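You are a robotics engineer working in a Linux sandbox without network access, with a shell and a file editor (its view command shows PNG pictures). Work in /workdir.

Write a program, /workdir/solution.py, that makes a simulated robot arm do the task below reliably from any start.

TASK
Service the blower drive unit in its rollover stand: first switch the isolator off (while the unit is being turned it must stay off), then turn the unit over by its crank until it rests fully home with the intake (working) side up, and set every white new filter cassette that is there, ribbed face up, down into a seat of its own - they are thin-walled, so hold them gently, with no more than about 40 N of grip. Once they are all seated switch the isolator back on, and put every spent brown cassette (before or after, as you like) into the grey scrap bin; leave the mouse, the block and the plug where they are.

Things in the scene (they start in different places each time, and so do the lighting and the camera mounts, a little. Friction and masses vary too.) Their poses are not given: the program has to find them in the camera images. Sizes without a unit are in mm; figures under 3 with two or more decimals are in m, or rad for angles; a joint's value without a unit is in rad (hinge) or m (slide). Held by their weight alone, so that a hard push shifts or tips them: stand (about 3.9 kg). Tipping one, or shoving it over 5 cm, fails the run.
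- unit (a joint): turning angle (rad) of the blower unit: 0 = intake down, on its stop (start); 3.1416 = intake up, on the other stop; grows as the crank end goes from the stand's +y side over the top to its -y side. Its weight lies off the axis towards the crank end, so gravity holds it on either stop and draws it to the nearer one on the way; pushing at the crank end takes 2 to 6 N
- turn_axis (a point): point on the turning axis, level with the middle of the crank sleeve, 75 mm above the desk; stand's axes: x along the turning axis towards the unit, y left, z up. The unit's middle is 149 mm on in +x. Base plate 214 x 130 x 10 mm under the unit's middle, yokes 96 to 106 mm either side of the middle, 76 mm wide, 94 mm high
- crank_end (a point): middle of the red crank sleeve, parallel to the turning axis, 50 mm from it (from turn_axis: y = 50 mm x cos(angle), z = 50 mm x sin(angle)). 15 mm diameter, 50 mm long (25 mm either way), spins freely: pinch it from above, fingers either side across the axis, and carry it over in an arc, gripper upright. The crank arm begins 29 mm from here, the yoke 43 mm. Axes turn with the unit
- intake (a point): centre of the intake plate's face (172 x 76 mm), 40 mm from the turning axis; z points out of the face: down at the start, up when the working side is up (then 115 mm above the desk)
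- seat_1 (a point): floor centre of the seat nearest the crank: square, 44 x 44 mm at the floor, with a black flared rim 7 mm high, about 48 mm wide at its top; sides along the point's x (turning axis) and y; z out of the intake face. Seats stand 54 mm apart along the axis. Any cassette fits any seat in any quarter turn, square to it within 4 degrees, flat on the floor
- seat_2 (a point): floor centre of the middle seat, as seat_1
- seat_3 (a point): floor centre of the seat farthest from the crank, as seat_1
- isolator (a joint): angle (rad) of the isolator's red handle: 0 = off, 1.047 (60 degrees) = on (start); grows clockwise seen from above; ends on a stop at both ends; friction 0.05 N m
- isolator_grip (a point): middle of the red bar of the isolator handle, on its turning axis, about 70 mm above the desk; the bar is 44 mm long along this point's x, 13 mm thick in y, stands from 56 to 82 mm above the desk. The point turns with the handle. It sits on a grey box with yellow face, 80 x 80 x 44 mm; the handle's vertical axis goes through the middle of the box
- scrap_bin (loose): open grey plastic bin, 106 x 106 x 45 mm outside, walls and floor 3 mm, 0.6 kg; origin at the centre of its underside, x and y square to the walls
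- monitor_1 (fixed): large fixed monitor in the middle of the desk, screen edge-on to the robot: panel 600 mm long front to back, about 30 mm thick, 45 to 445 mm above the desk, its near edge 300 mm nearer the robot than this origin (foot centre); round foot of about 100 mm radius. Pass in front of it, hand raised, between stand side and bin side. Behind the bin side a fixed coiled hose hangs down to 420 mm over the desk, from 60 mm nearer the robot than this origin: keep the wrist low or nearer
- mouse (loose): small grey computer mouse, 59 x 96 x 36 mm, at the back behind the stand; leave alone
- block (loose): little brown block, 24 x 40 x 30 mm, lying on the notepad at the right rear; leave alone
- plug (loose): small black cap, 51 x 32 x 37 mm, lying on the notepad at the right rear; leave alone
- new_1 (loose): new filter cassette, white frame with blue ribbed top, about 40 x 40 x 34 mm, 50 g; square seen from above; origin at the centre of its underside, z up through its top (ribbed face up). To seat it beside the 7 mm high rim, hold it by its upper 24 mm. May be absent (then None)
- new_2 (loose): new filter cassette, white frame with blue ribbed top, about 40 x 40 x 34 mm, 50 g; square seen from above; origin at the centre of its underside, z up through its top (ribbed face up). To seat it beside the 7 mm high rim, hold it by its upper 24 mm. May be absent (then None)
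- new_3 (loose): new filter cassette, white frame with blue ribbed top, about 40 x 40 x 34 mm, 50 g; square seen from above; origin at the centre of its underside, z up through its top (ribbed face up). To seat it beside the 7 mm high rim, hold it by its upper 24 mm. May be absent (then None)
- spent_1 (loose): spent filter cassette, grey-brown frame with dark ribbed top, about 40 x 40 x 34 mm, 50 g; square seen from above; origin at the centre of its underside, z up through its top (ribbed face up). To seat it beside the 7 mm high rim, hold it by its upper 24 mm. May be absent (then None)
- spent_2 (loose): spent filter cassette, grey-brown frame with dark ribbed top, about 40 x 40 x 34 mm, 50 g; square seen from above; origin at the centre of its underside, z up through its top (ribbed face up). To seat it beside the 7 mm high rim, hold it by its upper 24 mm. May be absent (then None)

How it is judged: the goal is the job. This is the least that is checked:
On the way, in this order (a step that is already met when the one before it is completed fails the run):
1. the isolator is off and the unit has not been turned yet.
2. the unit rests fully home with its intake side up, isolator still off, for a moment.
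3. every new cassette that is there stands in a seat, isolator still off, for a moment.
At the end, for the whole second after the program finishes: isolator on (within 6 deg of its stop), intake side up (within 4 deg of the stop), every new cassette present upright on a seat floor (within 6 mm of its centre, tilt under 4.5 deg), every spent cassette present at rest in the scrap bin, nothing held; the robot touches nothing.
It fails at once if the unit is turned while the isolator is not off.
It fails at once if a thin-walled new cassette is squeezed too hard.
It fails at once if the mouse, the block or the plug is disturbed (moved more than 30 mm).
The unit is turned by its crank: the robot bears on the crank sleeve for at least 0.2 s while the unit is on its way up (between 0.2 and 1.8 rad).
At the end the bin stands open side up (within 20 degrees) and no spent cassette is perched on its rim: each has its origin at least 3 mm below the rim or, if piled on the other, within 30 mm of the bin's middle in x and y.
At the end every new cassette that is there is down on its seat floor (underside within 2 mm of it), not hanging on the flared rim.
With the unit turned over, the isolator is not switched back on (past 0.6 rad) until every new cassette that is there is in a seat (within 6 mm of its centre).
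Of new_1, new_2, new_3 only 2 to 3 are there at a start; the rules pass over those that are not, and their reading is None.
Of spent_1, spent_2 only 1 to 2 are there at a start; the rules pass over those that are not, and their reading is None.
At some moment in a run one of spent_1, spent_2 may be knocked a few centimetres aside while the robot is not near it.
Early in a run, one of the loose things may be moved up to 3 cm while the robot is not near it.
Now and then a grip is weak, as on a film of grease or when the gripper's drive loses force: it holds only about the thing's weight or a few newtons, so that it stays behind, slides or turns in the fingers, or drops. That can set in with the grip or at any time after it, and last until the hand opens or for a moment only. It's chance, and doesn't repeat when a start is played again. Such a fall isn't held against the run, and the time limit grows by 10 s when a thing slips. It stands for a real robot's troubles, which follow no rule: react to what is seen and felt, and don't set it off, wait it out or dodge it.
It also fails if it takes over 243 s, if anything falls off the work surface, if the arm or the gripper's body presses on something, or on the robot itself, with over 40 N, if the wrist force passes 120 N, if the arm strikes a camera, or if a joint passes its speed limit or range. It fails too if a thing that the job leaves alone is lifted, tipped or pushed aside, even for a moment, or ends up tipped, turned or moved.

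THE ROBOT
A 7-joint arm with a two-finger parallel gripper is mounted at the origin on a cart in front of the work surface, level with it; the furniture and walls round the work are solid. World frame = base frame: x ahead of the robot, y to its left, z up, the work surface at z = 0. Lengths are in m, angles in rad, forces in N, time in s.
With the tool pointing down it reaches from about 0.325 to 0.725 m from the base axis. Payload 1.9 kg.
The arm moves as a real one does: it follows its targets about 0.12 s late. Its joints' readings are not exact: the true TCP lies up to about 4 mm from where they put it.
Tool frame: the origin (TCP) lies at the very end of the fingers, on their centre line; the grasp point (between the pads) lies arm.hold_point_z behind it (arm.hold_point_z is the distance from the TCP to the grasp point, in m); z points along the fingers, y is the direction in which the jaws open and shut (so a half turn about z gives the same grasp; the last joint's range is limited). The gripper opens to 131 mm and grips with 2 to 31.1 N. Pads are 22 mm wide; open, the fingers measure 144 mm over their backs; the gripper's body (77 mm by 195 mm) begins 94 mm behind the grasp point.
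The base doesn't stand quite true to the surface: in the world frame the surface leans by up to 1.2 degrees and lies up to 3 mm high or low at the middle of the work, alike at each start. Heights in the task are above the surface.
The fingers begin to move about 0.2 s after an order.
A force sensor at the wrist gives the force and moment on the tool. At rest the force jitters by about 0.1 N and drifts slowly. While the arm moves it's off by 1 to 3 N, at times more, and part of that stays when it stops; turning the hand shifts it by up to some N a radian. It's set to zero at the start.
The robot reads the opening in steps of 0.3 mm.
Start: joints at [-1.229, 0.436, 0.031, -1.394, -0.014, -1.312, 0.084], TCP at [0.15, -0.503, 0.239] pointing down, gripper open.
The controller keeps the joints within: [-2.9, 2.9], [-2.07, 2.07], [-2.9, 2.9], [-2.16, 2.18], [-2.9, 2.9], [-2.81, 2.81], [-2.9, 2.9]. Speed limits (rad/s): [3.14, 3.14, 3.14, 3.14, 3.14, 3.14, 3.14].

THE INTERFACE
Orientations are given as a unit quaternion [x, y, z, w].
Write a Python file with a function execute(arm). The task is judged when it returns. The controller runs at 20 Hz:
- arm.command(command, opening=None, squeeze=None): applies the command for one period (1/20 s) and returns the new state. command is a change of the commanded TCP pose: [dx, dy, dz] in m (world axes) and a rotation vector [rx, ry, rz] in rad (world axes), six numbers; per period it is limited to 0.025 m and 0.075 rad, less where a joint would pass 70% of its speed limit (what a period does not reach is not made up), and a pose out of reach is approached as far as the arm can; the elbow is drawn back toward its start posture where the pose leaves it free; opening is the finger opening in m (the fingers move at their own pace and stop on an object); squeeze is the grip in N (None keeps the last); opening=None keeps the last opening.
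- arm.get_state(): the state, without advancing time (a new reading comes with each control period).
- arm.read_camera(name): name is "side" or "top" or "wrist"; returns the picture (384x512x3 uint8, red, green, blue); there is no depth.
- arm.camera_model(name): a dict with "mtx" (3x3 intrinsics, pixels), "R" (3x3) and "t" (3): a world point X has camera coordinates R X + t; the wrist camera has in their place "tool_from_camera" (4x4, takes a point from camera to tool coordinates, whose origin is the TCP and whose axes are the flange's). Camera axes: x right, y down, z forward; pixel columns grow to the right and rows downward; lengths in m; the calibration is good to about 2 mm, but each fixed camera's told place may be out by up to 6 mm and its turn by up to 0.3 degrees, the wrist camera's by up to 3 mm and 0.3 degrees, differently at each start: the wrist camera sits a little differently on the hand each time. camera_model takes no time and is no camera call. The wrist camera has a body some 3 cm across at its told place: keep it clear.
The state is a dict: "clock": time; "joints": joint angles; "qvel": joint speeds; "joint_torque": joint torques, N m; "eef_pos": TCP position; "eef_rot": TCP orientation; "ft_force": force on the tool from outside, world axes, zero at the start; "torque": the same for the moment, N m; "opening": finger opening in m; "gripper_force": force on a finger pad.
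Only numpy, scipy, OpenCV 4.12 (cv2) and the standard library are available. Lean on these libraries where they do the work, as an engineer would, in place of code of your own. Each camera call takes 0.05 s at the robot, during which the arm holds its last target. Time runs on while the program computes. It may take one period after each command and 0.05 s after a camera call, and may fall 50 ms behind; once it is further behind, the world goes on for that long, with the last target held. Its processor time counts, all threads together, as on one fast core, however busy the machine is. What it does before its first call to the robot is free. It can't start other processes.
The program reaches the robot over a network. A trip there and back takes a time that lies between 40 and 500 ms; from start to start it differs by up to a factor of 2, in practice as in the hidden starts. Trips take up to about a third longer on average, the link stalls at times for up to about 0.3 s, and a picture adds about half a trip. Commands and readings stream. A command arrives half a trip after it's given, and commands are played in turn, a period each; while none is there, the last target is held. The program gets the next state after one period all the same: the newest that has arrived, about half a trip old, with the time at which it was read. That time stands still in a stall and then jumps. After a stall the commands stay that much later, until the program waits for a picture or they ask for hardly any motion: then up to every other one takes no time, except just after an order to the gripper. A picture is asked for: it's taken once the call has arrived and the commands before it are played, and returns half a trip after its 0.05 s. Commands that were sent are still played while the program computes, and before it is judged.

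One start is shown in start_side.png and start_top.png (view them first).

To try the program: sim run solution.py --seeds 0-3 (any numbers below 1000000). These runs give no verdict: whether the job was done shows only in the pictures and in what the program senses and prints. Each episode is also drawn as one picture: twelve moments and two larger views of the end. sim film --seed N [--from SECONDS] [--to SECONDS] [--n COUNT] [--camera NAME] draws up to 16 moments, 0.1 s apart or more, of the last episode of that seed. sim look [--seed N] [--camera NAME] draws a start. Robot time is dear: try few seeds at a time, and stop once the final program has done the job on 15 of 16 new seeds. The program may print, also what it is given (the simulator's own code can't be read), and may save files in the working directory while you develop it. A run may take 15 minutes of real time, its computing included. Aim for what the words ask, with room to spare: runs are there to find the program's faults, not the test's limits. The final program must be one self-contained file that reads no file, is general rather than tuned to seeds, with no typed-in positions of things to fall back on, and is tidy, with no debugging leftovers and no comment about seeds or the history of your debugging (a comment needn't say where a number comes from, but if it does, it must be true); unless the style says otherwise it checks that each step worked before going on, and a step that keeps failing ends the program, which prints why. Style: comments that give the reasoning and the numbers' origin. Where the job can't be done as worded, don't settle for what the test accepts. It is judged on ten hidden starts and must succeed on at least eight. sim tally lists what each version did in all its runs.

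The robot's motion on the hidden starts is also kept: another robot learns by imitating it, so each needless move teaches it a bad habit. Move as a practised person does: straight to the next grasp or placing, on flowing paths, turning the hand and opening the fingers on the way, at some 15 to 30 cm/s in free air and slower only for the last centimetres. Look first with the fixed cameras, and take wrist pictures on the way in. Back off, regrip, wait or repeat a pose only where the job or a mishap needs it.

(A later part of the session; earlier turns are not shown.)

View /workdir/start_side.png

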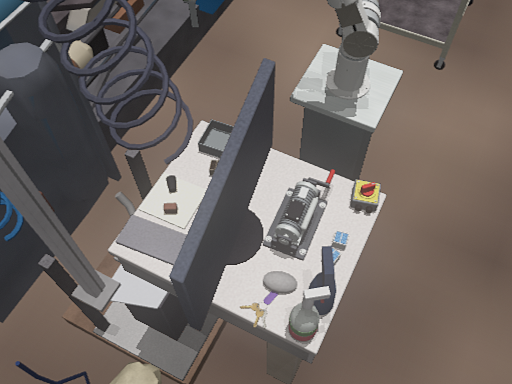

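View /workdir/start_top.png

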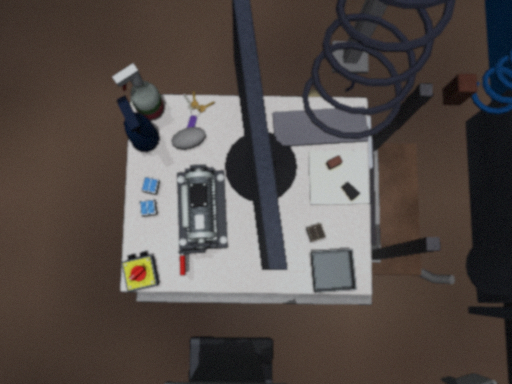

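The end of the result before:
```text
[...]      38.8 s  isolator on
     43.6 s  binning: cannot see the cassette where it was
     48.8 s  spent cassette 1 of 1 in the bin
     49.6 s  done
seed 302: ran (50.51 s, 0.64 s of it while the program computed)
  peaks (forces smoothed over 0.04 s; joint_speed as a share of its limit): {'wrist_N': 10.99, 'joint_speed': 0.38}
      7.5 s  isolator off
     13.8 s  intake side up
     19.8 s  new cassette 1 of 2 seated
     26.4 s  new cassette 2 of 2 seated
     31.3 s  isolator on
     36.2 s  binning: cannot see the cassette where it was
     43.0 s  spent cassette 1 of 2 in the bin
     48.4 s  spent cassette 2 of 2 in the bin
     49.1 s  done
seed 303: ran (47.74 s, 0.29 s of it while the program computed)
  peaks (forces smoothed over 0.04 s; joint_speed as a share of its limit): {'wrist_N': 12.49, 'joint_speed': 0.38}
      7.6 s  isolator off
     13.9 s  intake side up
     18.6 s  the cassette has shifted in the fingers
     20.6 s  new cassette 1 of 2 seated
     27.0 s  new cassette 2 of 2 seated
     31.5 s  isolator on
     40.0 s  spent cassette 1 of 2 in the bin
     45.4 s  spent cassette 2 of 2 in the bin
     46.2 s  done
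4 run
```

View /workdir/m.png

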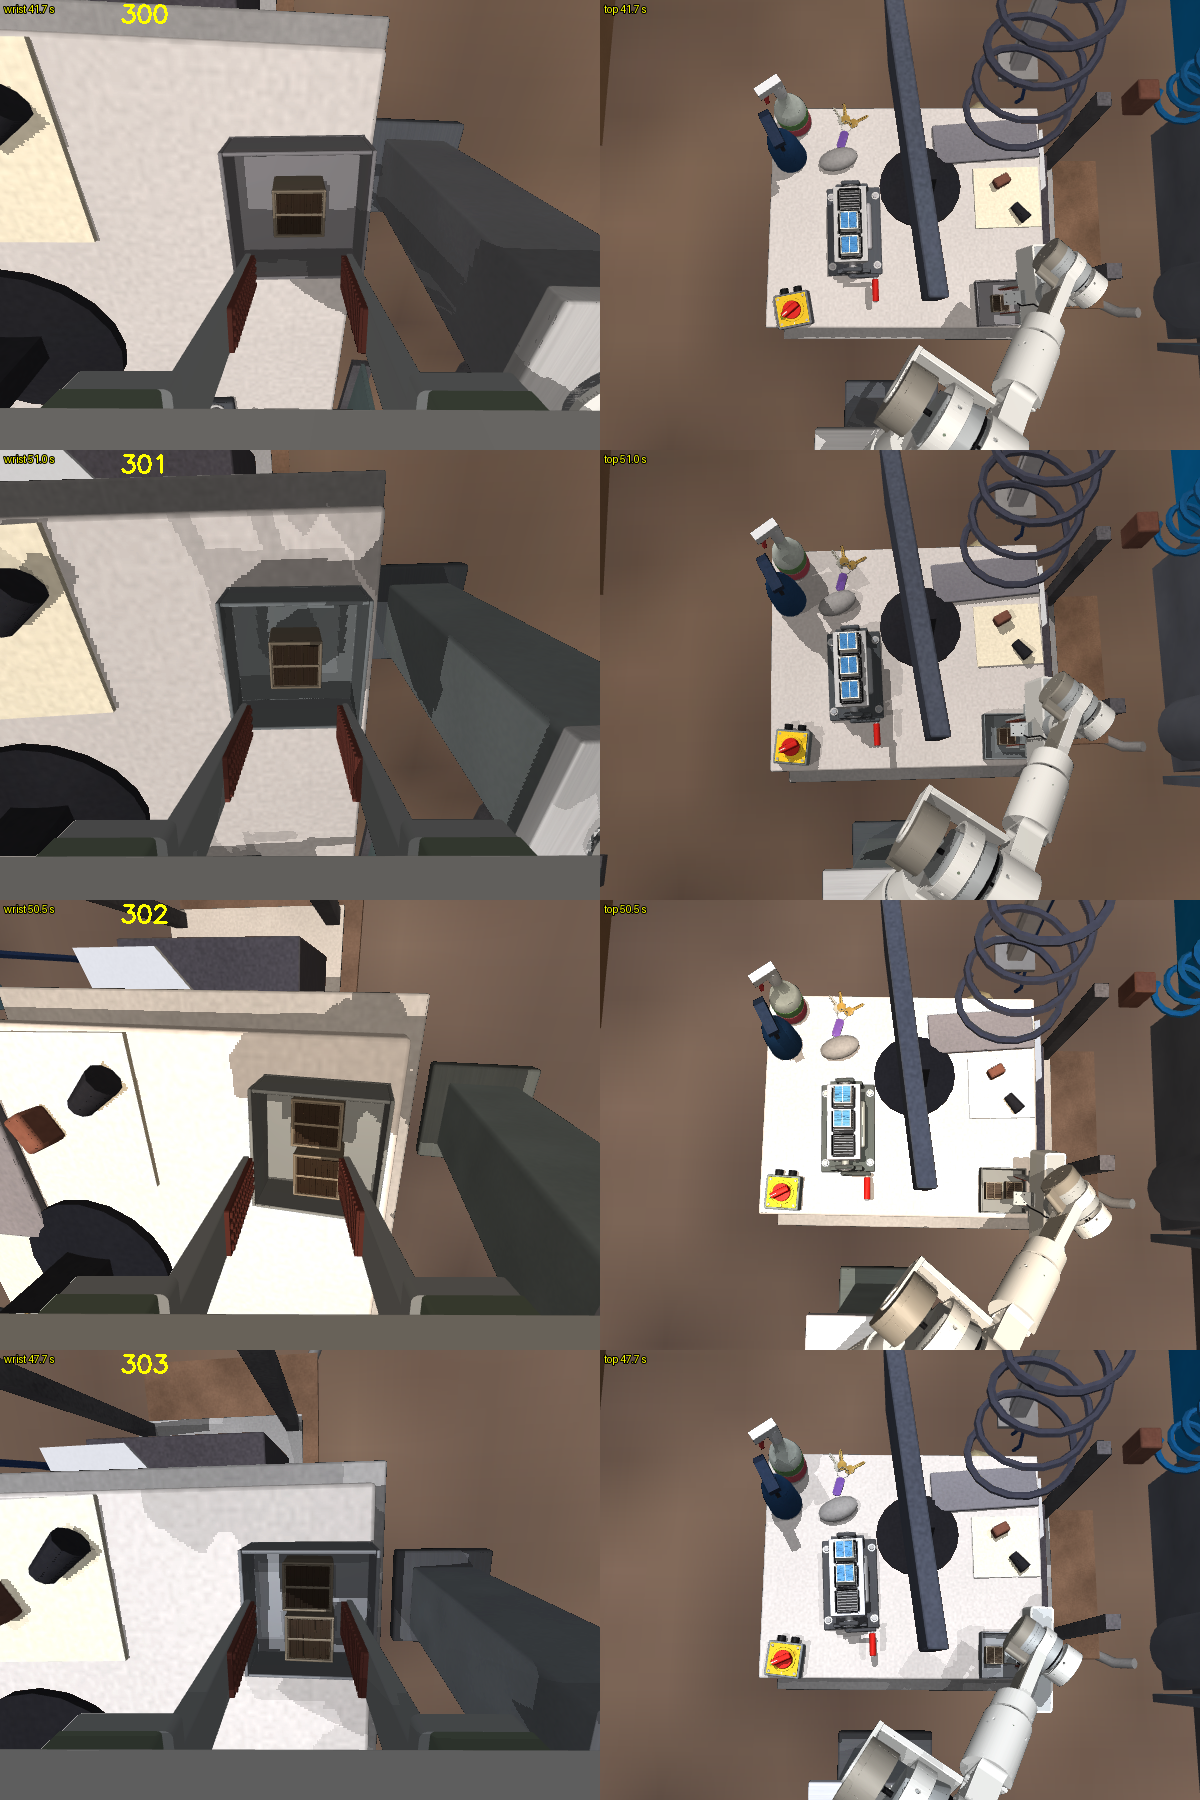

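```bash
cd /workdir && a=$(sim film --seed 301 --from 41.5 --to 45.7 --n 8 --camera wrist | sed 's/picture: //'); b=$(sim film --seed 302 --from 34.1 --to 38.3 --n 8 --camera wrist| sed 's/picture: //'); python3 -c "
import cv2,numpy as np
cv2.imwrite('m.png',np.vstack([cv2.imread('$a'),cv2.imread('$b')]))"
```

View /workdir/m.png

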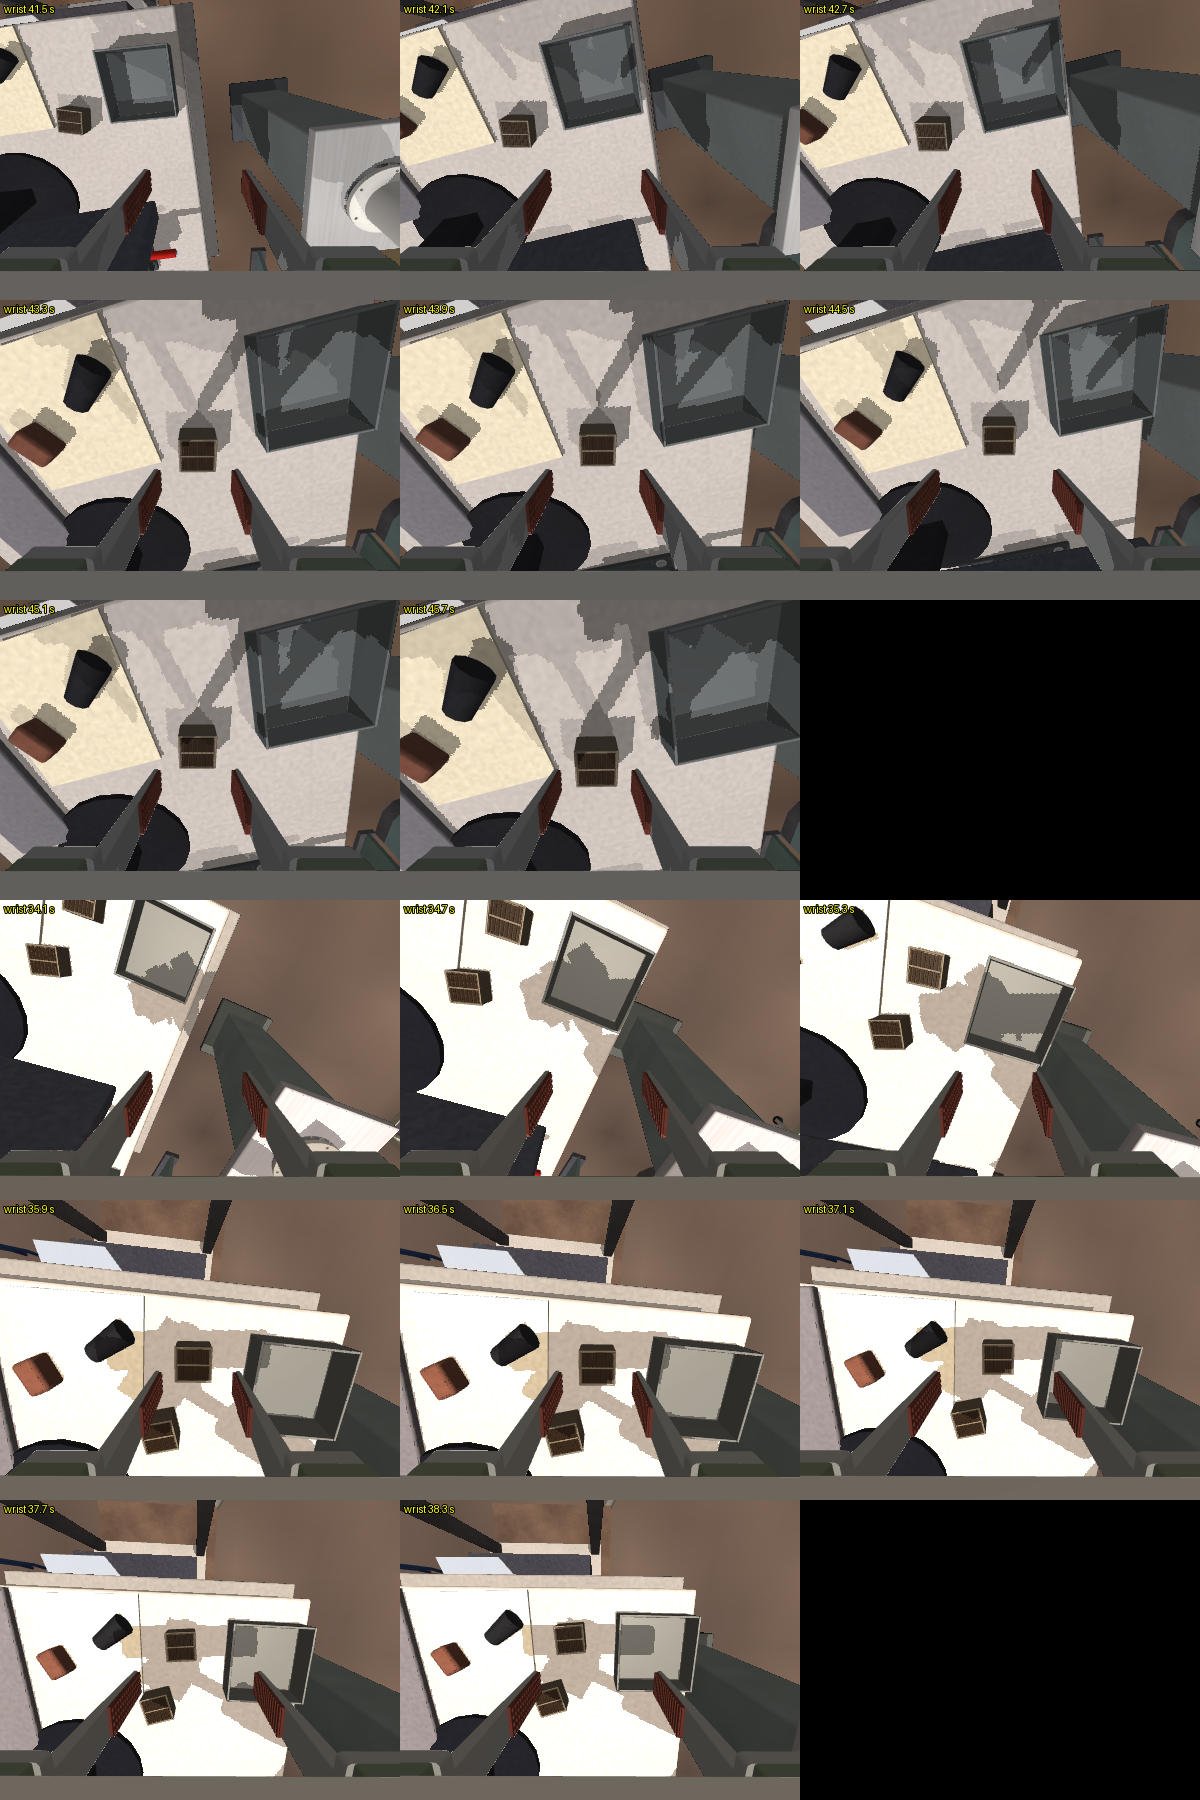

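```bash
cd /workdir && sim run dbg.py --seeds 301-302 | grep -E "seed|binning|saved|Trace"; cat t8.py rp.py tv.py; ls r | wc -l
```

```text
seed 301: ran (52.49 s, 0.24 s of it while the program computed)
     43.9 s  binning: cannot see the cassette where it was
     45.3 s  binning: cannot see the cassette where it was
     48.2 s  binning: cannot see the cassette where it was
     51.1 s  binning: cannot see the cassette where it was
    Stopped: binning failed 4 times, last because cannot see the cassette where it was
    saved r/910192.pkl
seed 302: ran (44.72 s, 0.72 s of it while the program computed)
     36.3 s  binning: cannot see the cassette where it was
    saved r/943112.pkl
seed 301 drawn, picture: /workdir/pics/film_61_301.png
seed 302 drawn, picture: /workdir/pics/film_61_302.png
from rp import *
for f in sys.argv[1:]:
    log,pics,V=load(f); mo=find_monitor(V[1])
    for p,v in zip(pics,V):
        if p[0]=='wrist' and p[3]['eef_pos'][1]<-.15 and p[3]['clock']>5:
            t=time.time(); print(round(p[3]['clock'],1),[(F(fit_spent(v,q)),v.colour(q,.03)[0].round()) for q in find_spent(v,mo)],round(time.time()-t,2))
from tv import *
import sys
def load(f):
    log,pics=pickle.load(open(f,'rb')); st=pics[0][3]
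    err=wrist_mount_error(mk(*pics[0]),st['eef_pos'],Rotation.from_quat(st['eef_rot']).as_matrix(),st['opening'])
    t=mk(*pics[2]).tint
    return log,pics,[mk(*p,err,t) for p in pics]
def sheet(ims,n=4,f='m.png'):
    while len(ims)%n: ims.append(ims[0]*0)
    cv2.imwrite(f,np.vstack([np.hstack(ims[i:i+n]) for i in range(0,len(ims),n)]))
if __name__=='__main__':
    log,pics,V=load(sys.argv[1]); a=float(sys.argv[2]) if len(sys.argv)>2 else 0; b=float(sys.argv[3]) if len(sys.argv)>3 else 999
    ims=[]
    for p in pics:
        if a<=p[3]['clock']<=b:
            im=p[2][...,::-1].copy(); cv2.putText(im,'%.1f'%p[3]['clock'],(0,20),0,.7,(0,255,0),2); ims.append(im)
    sheet(ims)
import pickle,glob,time
from a_vision import *
np.set_printoptions(precision=1,suppress=True,linewidth=200)
def mk(name,m,img,st,err=np.zeros(3),tint=None):
    if name=='wrist':
        R=Rotation.from_quat(st['eef_rot']).as_matrix(); T=m['tool_from_camera']
        return View(img,m['mtx'],R@T[:3,:3],st['eef_pos']+R@(T[:3,3]+err),tint)
    return View(img,m['mtx'],m['R'].T,-m['R'].T@m['t'])
def F(p): return None if p is None else np.r_[p[:3]*1000,p[3:4]/DEG]
def draw(im,v,pose,shape,col=(0,255,0),s=3,off=(0,0)):
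    if pose is None: return
    px=(v.project(pose[:3]+shape@axes(pose).T)+0.5-off)*s
    cv2.polylines(im,[cv2.convexHull((px*16).astype(np.int32))],True,col,1,cv2.LINE_AA,4)
if __name__=='__main__':
  ims=[]
  for p in sorted(glob.glob('d/p*.pkl')):
    D=pickle.load(open(p,'rb')); t=time.time(); v=mk('top',D['top'][0],D['top'][1][0],None)
    iso=find_isolator(v); sl=find_sleeve(v); mo=find_monitor(v); bo=find_bottle(v); nw=find_new(v); sp=find_spent(v); bi=find_bin(v,mo); bl=find_black_things(v)
    print(F(iso),F(sl),F(mo),F(bo),len(nw),len(sp),F(bi),len(bl),round(time.time()-t,2))
    im=cv2.resize(v.rgb[70:320,100:400,::-1].astype(np.uint8),None,fx=2,fy=2,interpolation=cv2.INTER_CUBIC)
    k=dict(s=2,off=(100,70))
    draw(im,v,iso,corners(.07,.07),**k);draw(im,v,sl,corners(.05,.015),**k);draw(im,v,mo,corners(.6,.03,(.045,.445)),**k);draw(im,v,bo,corners(.08,.08),**k);draw(im,v,bi,corners(.106,.106),**k)
    for q in nw+sp: draw(im,v,q,corners(.04,.04),**k)
    for b in bl: draw(im,v,b.pose,corners(b.length,b.width),(0,0,255),**k)
    ims.append(im)
  cv2.imwrite('m.png',np.vstack([np.hstack(ims[i:i+3]) for i in range(0,12,3)]))
24
```

```bash
cd /workdir && cat > t17.py <<'EOF'
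from rp import *
np.set_printoptions(precision=3,suppress=True,linewidth=200)
ims=[]
for f in sys.argv[1:]:
    log,pics,V=load(f); mo=find_monitor(V[1])
    for p,v in zip(pics,V):
        if p[0]=='wrist' and p[3]['eef_pos'][1]<-.15 and p[3]['clock']>5:
            S=find_spent(v,mo); print(round(p[3]['clock'],1),v.tint,[(F(q),F(fit_spent(v,q)),v.colour(q,.028)) for q in S])
            b=brownness(v); im=p[2][...,::-1].copy()
            for q in S: draw(im,v,q,corners(.04,.04),(0,0,255),s=1); draw(im,v,fit_spent(v,q),corners(.04,.04,(0,-.034)),s=1)
            cv2.putText(im,'%.1f'%p[3]['clock'],(0,20),0,.7,(0,255,0),2)
            ims+=[im,cv2.cvtColor(np.clip(b*2000,0,255).astype(np.uint8),8)]
sheet(ims[:8]+ims[-10:-2])
EOF
python3 t17.py r/910192.pkl r/943112.pkl
```

View /workdir/m.png

```text
42.5 [1.018 0.991 0.991] [(array([ 580.095, -232.101,   31.979,   76.246]), array([ 576.211, -232.421,   31.979,   75.298]), array([27.542,  0.128,  0.44 ], dtype=float32)), (array([ 646.788, -337.556,   32.81 ,  -74.073]), None, array([36.568,  0.083,  0.539], dtype=float32))]
43.8 [1.018 0.991 0.991] [(array([ 364.68 , -125.859,   28.029,  -89.18 ]), None, array([21.329,  0.239,  0.378], dtype=float32))]
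44.6 [1.018 0.991 0.991] [(array([ 576.285, -224.16 ,   31.942,  -15.32 ]), array([ 574.933, -230.076,   31.942,  -14.861]), array([28.636,  0.052,  0.548], dtype=float32))]
45.3 [1.018 0.991 0.991] [(array([ 364.435, -122.39 ,   28.042,  -89.211]), None, array([21.673,  0.242,  0.379], dtype=float32))]
46.0 [1.018 0.991 0.991] []
47.1 [1.018 0.991 0.991] [(array([ 576.021, -226.879,   31.921,   74.177]), array([ 573.868, -231.426,   31.921,   75.403]), array([27.887,  0.101,  0.41 ], dtype=float32))]
48.2 [1.018 0.991 0.991] [(array([ 363.629, -122.662,   28.024,  -89.184]), None, array([22.354,  0.239,  0.38 ], dtype=float32))]
49.0 [1.018 0.991 0.991] []
50.0 [1.018 0.991 0.991] [(array([ 576.014, -226.718,   31.922,   71.743]), array([ 573.838, -231.305,   31.922,   76.27 ]), array([27.679,  0.101,  0.408], dtype=float32))]
51.1 [1.018 0.991 0.991] [(array([ 362.816, -122.293,   28.009,  -89.307]), None, array([22.451,  0.228,  0.38 ], dtype=float32))]
34.8 [0.982 1.    1.018] [(array([ 599.612, -222.007,   32.443,   17.467]), array([ 597.961, -222.962,   32.443,   17.166]), array([25.159,  0.357,  0.283], dtype=float32)), (array([ 567.276, -315.565,   31.259,    4.601]), array([ 565.508, -315.171,   31.259,    4.397]), array([25.649,  0.318,  0.335], dtype=float32))]
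36.2 [0.982 1.    1.018] [(array([ 599.102, -219.092,   32.448,  -74.118]), array([ 598.891, -219.281,   32.448,  -73.196]), array([23.027,  0.189,  0.307], dtype=float32)), (array([ 468.464, -229.841,   29.647,  -66.401]), None, array([34.007,  0.04 ,  0.283], dtype=float32))]
37.2 [0.982 1.    1.018] [(array([ 603.724, -206.565,   32.613,  -36.592]), array([ 598.223, -218.808,   32.613,   16.118]), array([23.766,  0.056,  0.597], dtype=float32)), (array([ 424.183, -322.589,   28.216,  -84.221]), None, array([35.372,  0.055,  0.53 ], dtype=float32)), (array([ 720.412, -159.079,   35.32 ,   37.208]), None, array([21.583,  0.036,  0.262], dtype=float32))]
38.5 [0.982 1.    1.018] [(array([ 561.72 , -310.629,   31.169,  -83.883]), array([ 564.405, -313.186,   31.169,  -88.748]), array([24.455,  0.208,  0.257], dtype=float32)), (array([ 596.813, -218.278,   32.404,  -72.975]), array([ 596.714, -218.407,   32.404,  -72.338]), array([25.951,  0.135,  0.303], dtype=float32)), (array([ 468.352, -106.791,   30.309,  -50.689]), None, array([37.764,  0.04 ,  0.268], dtype=float32))]
```

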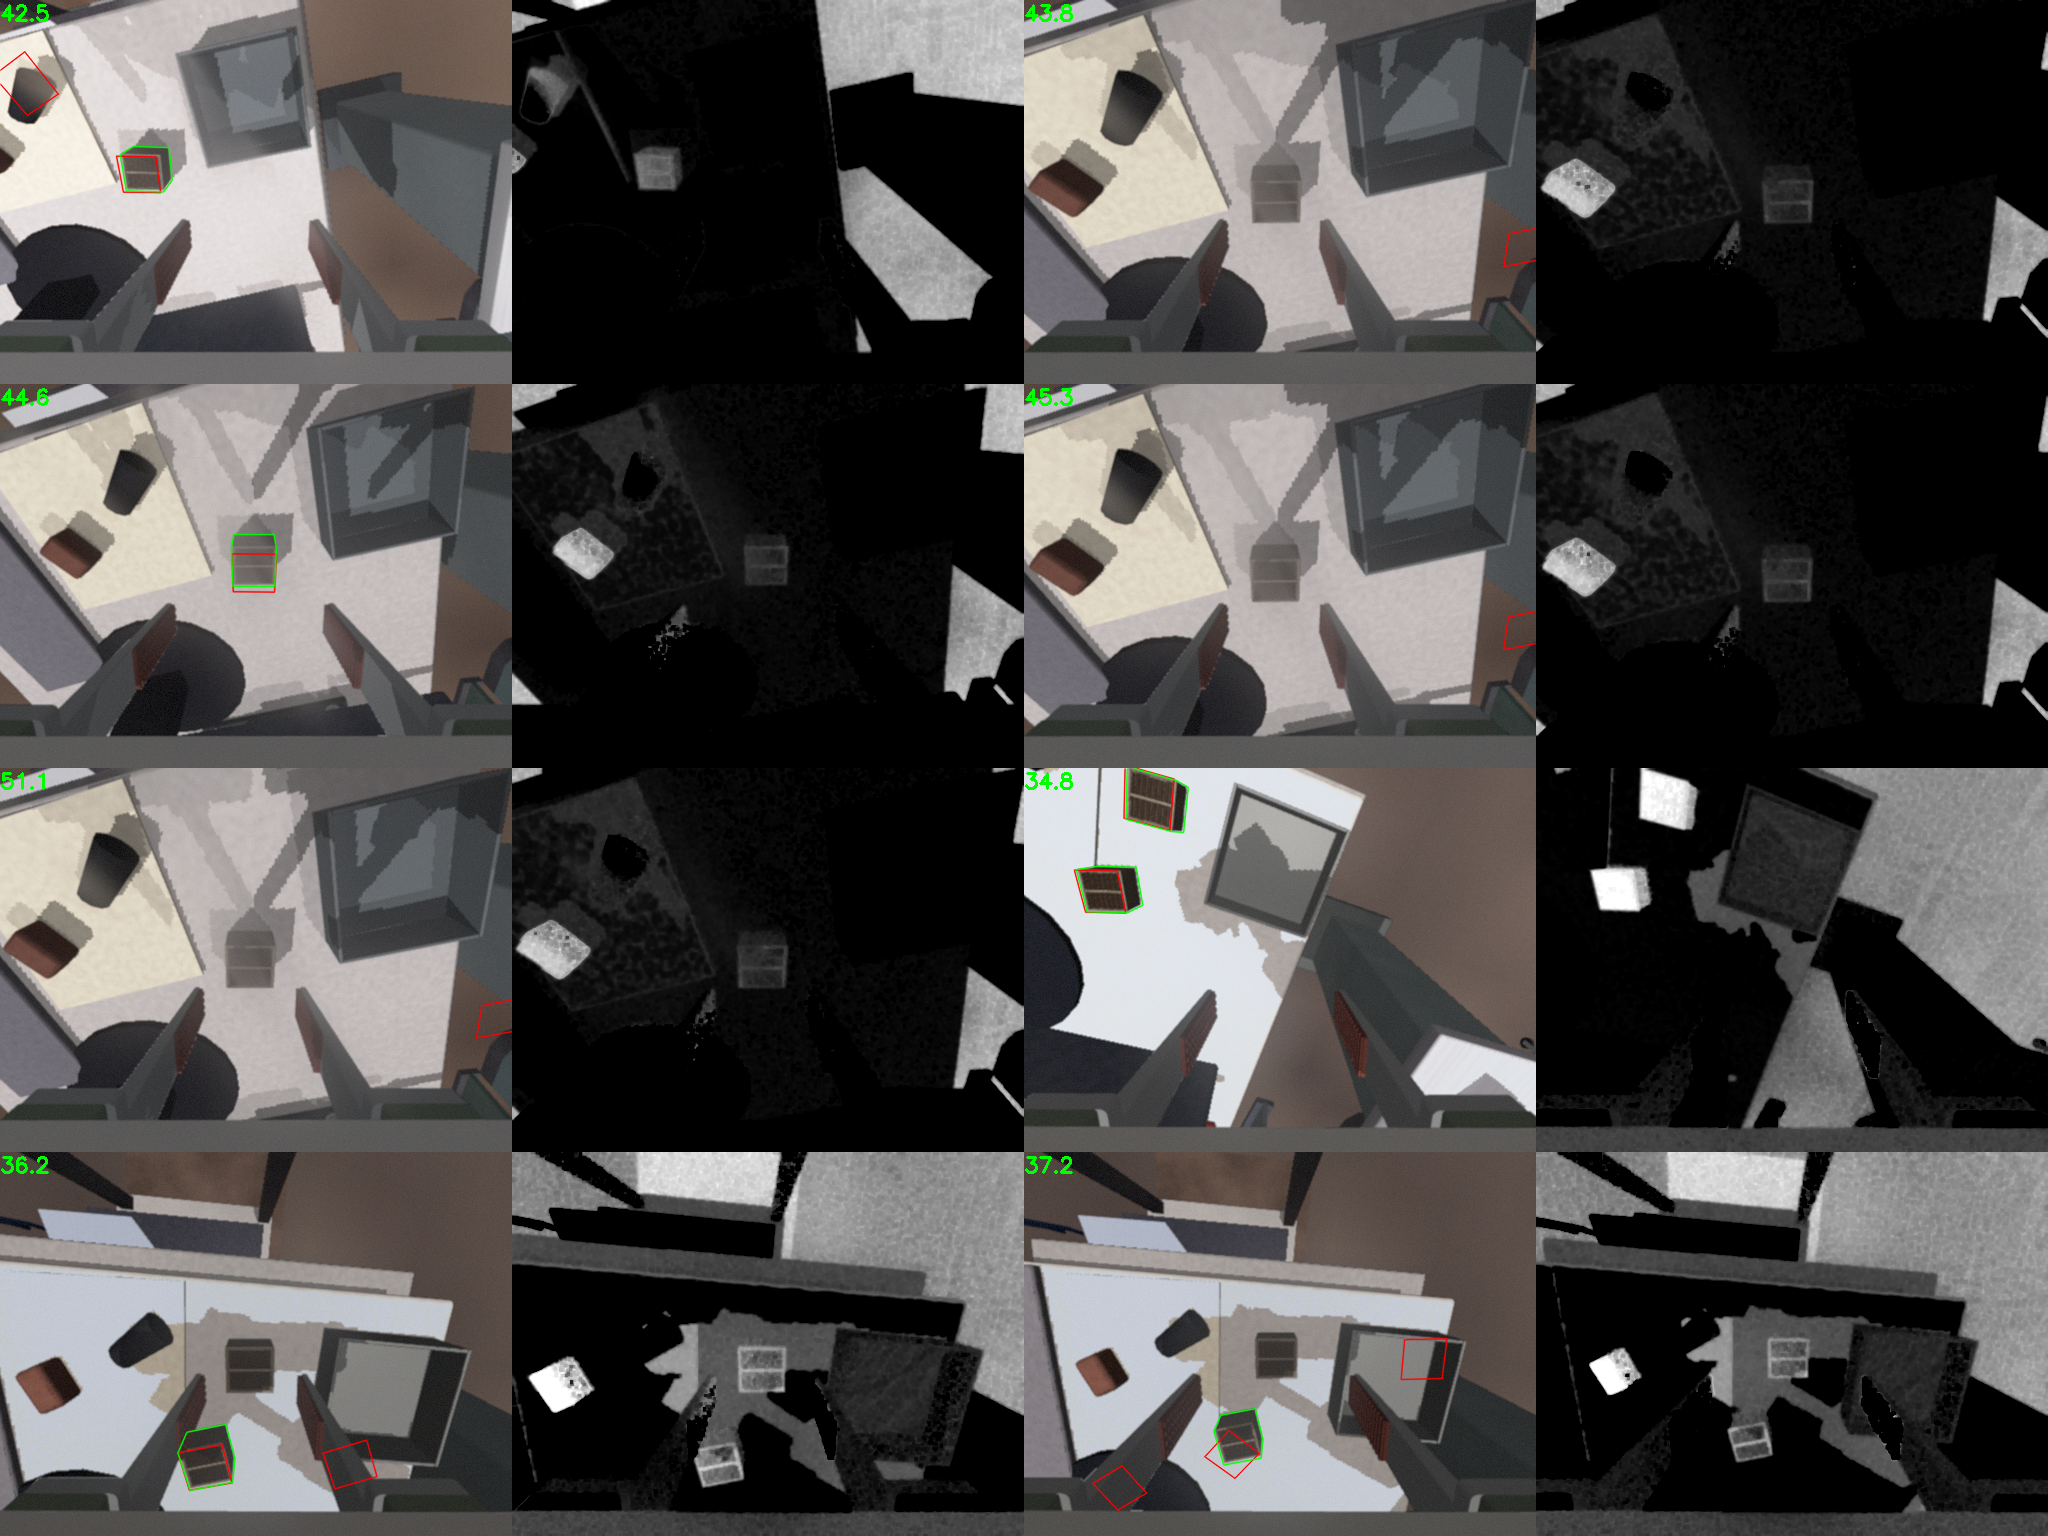

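```bash
cd /workdir && cat > t18.py <<'EOF'
from rp import *
np.set_printoptions(precision=3,suppress=True,linewidth=200)
rng=np.random.default_rng(0)
def track(view,rough):
    body = corners(CASSETTE_W - 0.0015, CASSETTE_W - 0.0015, (-0.001, -CASSETTE_H))
    brown = brownness(view)
    typical = max(np.median(view.sample(brown, rough[:3] + body / 3)), 0.03)
    score = np.minimum(brown / typical, 0.7) - 0.7 * np.clip(view.balanced[..., 1], 0.3, 1.0)
    pose,share=fit_outline(view, score, [body], rough, ON_THE_DESK, (7, 4, 2))
    a=np.arange(16)*np.pi/8; ring=pose[:3]+np.c_[np.cos(a),np.sin(a),0*a]*0.05
    g=np.array(list(product(*[np.linspace(-.014,.014,9)]*2,[0.])))@axes(pose).T+pose[:3]
    return pose,np.r_[share,view.colour(pose,.028),np.mean(view.sample(brown,g)),np.median(view.sample(brown,ring)),np.median(view.sample(view.val,ring))]
T=[];N=[]
for f in sorted(glob.glob('r/*.pkl')):
    log,pics,V=load(f); mo=find_monitor(V[1]); prev=None
    for p,v in zip(pics,V):
        if not(p[0]=='wrist' and p[3]['eef_pos'][1]<-.15 and p[3]['clock']>5): continue
        st=p[3]
        if height_of(st['eef_pos'])<0.09:
            R=Rotation.from_quat(st['eef_rot']).as_matrix(); 
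            yaw=np.arctan2(R[1,0],R[0,0]); g=pose_at(st['eef_pos'][:2]-0.008*R[:2,2]+rng.normal(0,.002,2),.034,yaw+rng.normal(0,.05))
            q,x=track(v,g); T.append(x); print(f,round(st['clock'],1),(q-g)[:2]*1e3,x,len([s for s in find_spent(v,mo) if apart(s,g)<.02]))
            for k in range(10):
                a=rng.uniform(0,6.3); d=rng.uniform(.018,.07); h=pose_at(q[:2]+d*np.array([np.cos(a),np.sin(a)]),.034,q[3]+rng.normal(0,.5))
                r,x=track(v,h)
                if apart(r,q)>.004 and all(apart(r,s)>.012 for s in find_spent(v,mo) if apart(s,q)>.03): N.append(np.r_[x,apart(r,q),abs(nearest_turn(r[3]-q[3]))])
N=np.array(N); print(len(N)); print(N[np.argsort(-N[:,0])][:25])
EOF
python3 t18.py
```

```text
r/1501.pkl 38.4 [-1.592  1.892] [ 0.785 29.053  0.314  0.108  0.082  0.     0.691] 1
r/795737.pkl 35.5 [-1.025  2.026] [ 0.87  24.03   0.344  0.091  0.073  0.     0.398] 1
r/795737.pkl 41.0 [-3.741 -2.295] [ 0.88  25.256  0.31   0.092  0.068  0.     0.478] 1
r/834685.pkl 43.9 [ 3.02  -0.075] [ 0.908 26.238  0.321  0.173  0.103  0.     0.705] 1
r/838381.pkl 42.0 [-2.08   0.961] [ 0.873 27.319  0.147  0.274  0.052  0.     0.908] 1
r/910192.pkl 43.8 [-2.774  3.411] [ 0.652 25.836  0.056  0.471  0.021  0.004  0.88 ] 0
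r/910192.pkl 45.3 [1.75  0.355] [ 0.677 26.947  0.058  0.472  0.023  0.004  0.885] 0
r/910192.pkl 48.2 [2.128 4.896] [ 0.617 26.159  0.059  0.474  0.022  0.005  0.88 ] 0
r/910192.pkl 51.1 [1.566 1.815] [ 0.549 26.261  0.058  0.474  0.022  0.005  0.88 ] 0
r/921312.pkl 37.1 [0.269 1.578] [ 0.738 25.52   0.256  0.168  0.076  0.014  0.768] 1
r/927013.pkl 36.5 [-1.369  0.382] [ 0.872 24.264  0.19   0.182  0.053  0.     0.449] 1
r/927013.pkl 42.1 [ 3.676 -2.764] [ 0.969 24.15   0.189  0.262  0.062  0.002  0.845] 1
r/927527.pkl 35.7 [ 1.364 -1.299] [ 0.838 26.016  0.322  0.097  0.076  0.002  0.433] 1
r/927527.pkl 41.5 [-5.902  2.693] [ 0.963 27.619  0.296  0.117  0.077  0.     0.832] 1
r/927810.pkl 34.3 [ 8.258 -5.471] [ 0.778 24.677  0.132  0.18   0.039  0.004  0.555] 1
r/927810.pkl 35.1 [ 7.466 -6.662] [ 0.741 25.409  0.128  0.182  0.038  0.004  0.553] 1
r/927810.pkl 35.8 [ 0.076 -5.072] [ 0.393 24.058  0.088  0.249  0.032  0.001  0.513] 1
r/927810.pkl 38.5 [-4.738  0.001] [ 0.206 42.846  0.022  0.294  0.023  0.     0.38 ] 0
r/927810.pkl 43.2 [ 1.367 -2.873] [ 0.168 15.66   0.027  0.731  0.009  0.001  0.908] 0
r/927810.pkl 45.5 [ 1.302 -2.154] [ 0.336 15.246  0.027  0.721  0.008  0.002  0.917] 0
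r/927810.pkl 46.3 [ 1.538 -2.476] [ 0.317 16.563  0.028  0.686  0.009  0.001  0.874] 0
r/927810.pkl 47.0 [ 1.655 -2.293] [ 0.206 13.321  0.026  0.708  0.007  0.     0.903] 0
r/936883.pkl 46.7 [-2.004  2.412] [ 0.913 25.695  0.292  0.232  0.102  0.     0.944] 1
r/936883.pkl 52.3 [0.563 2.286] [ 0.876 26.255  0.242  0.272  0.087  0.     0.892] 1
r/943112.pkl 36.2 [0.549 4.367] [ 0.819 24.005  0.169  0.272  0.054  0.037  0.738] 0
r/943112.pkl 38.5 [-3.649  0.889] [ 0.519 25.879  0.135  0.302  0.047  0.     0.978] 1
r/944089.pkl 36.5 [-1.015  2.091] [ 0.758 27.654  0.134  0.182  0.041  0.     0.565] 1
r/944089.pkl 42.0 [2.15 0.75] [ 0.856 24.579  0.138  0.223  0.041  0.     0.59 ] 1
r/947022.pkl 37.0 [-2.717  1.106] [ 1.    26.656  0.278  0.163  0.087  0.     0.596] 1
r/947022.pkl 42.9 [-2.27 -0.72] [ 0.55  27.923  0.169  0.342  0.065  0.     0.6  ] 1
r/951582.pkl 35.7 [5.217 3.744] [ 0.5   25.144  0.106  0.353  0.037  0.     0.755] 1
r/951582.pkl 37.4 [1.85  1.486] [ 0.705 23.334  0.113  0.312  0.036  0.     0.817] 1
r/954314.pkl 43.4 [ 2.052 -1.477] [ 0.946 25.521  0.265  0.127  0.071  0.     0.811] 1
r/963192.pkl 43.3 [-0.572  1.703] [ 0.947 21.602  0.378  0.142  0.1    0.019  0.938] 1
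r/966189.pkl 43.0 [ 0.955 -0.935] [ 0.63  23.055  0.152  0.189  0.043  0.009  0.673] 1
r/969388.pkl 42.8 [0.359 3.056] [ 0.652 24.711  0.079  0.222  0.024  0.     0.505] 1
r/987714.pkl 44.5 [-2.255  1.609] [ 0.888 29.178  0.055  0.251  0.018  0.     0.962] 1
r/987714.pkl 48.7 [-0.038  5.344] [ 0.839 27.942  0.095  0.238  0.031  0.     0.518] 1
r/987714.pkl 54.0 [-1.434  0.177] [ 0.856 26.61   0.095  0.243  0.03   0.     0.895] 1
r/990573.pkl 43.6 [3.097 2.061] [ 0.939 26.724  0.155  0.407  0.06   0.     0.907] 1
393
[[  0.472 159.955   0.009   0.987   0.      0.      0.974   0.047   0.09 ]
 [  0.455 335.241   0.012   0.837   0.      0.      0.585   0.063   0.317]
 [  0.45  331.077   0.006   0.932   0.      0.      0.593   0.067   0.216]
 [  0.442  14.008   0.025   0.91    0.005   0.02    0.901   0.068   0.357]
 [  0.438  27.038   0.129   0.457   0.054   0.      0.899   0.005   0.017]
 [  0.425  16.478   0.027   0.813   0.009   0.001   0.922   0.021   0.733]
 [  0.424  28.499   0.024   0.74    0.01    0.006   0.889   0.041   0.231]
 [  0.423 335.699   0.008   0.832   0.001   0.      0.651   0.044   0.086]
 [  0.421 354.68    0.012   0.924   0.003   0.      0.711   0.036   0.181]
 [  0.42   23.24    0.059   0.32    0.02    0.001   0.807   0.021   0.056]
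 [  0.407 210.08    0.071   0.344   0.003   0.      0.362   0.036   0.066]
 [  0.396  30.083   0.035   0.698   0.016   0.004   0.876   0.02    0.174]
 [  0.393 344.281   0.017   0.917   0.      0.      0.916   0.067   0.506]
 [  0.392  22.086   0.101   0.388   0.041   0.007   0.592   0.023   0.006]
 [  0.388  30.317   0.118   0.804   0.049   0.042   0.751   0.063   0.332]
 [  0.384 331.2     0.007   0.905   0.      0.      0.555   0.06    0.222]
 [  0.381  30.071   0.035   0.698   0.016   0.004   0.876   0.02    0.182]
 [  0.38   15.453   0.173   0.436   0.03    0.04    0.731   0.06    0.645]
 [  0.38  215.406   0.066   0.386   0.      0.      0.479   0.032   0.047]
 [  0.378  10.447   0.022   0.918   0.003   0.005   0.838   0.03    0.337]
 [  0.378  28.297   0.05    0.462   0.042   0.      0.94    0.016   0.024]
 [  0.371 155.221   0.008   0.985   0.      0.      0.955   0.049   0.223]
 [  0.369  76.918   0.013   0.964   0.003   0.      0.829   0.054   0.75 ]
 [  0.369   4.457   0.067   0.355   0.001   0.003   0.443   0.071   0.16 ]
 [  0.368 194.523   0.01    0.954   0.      0.021   0.725   0.063   0.265]]
```

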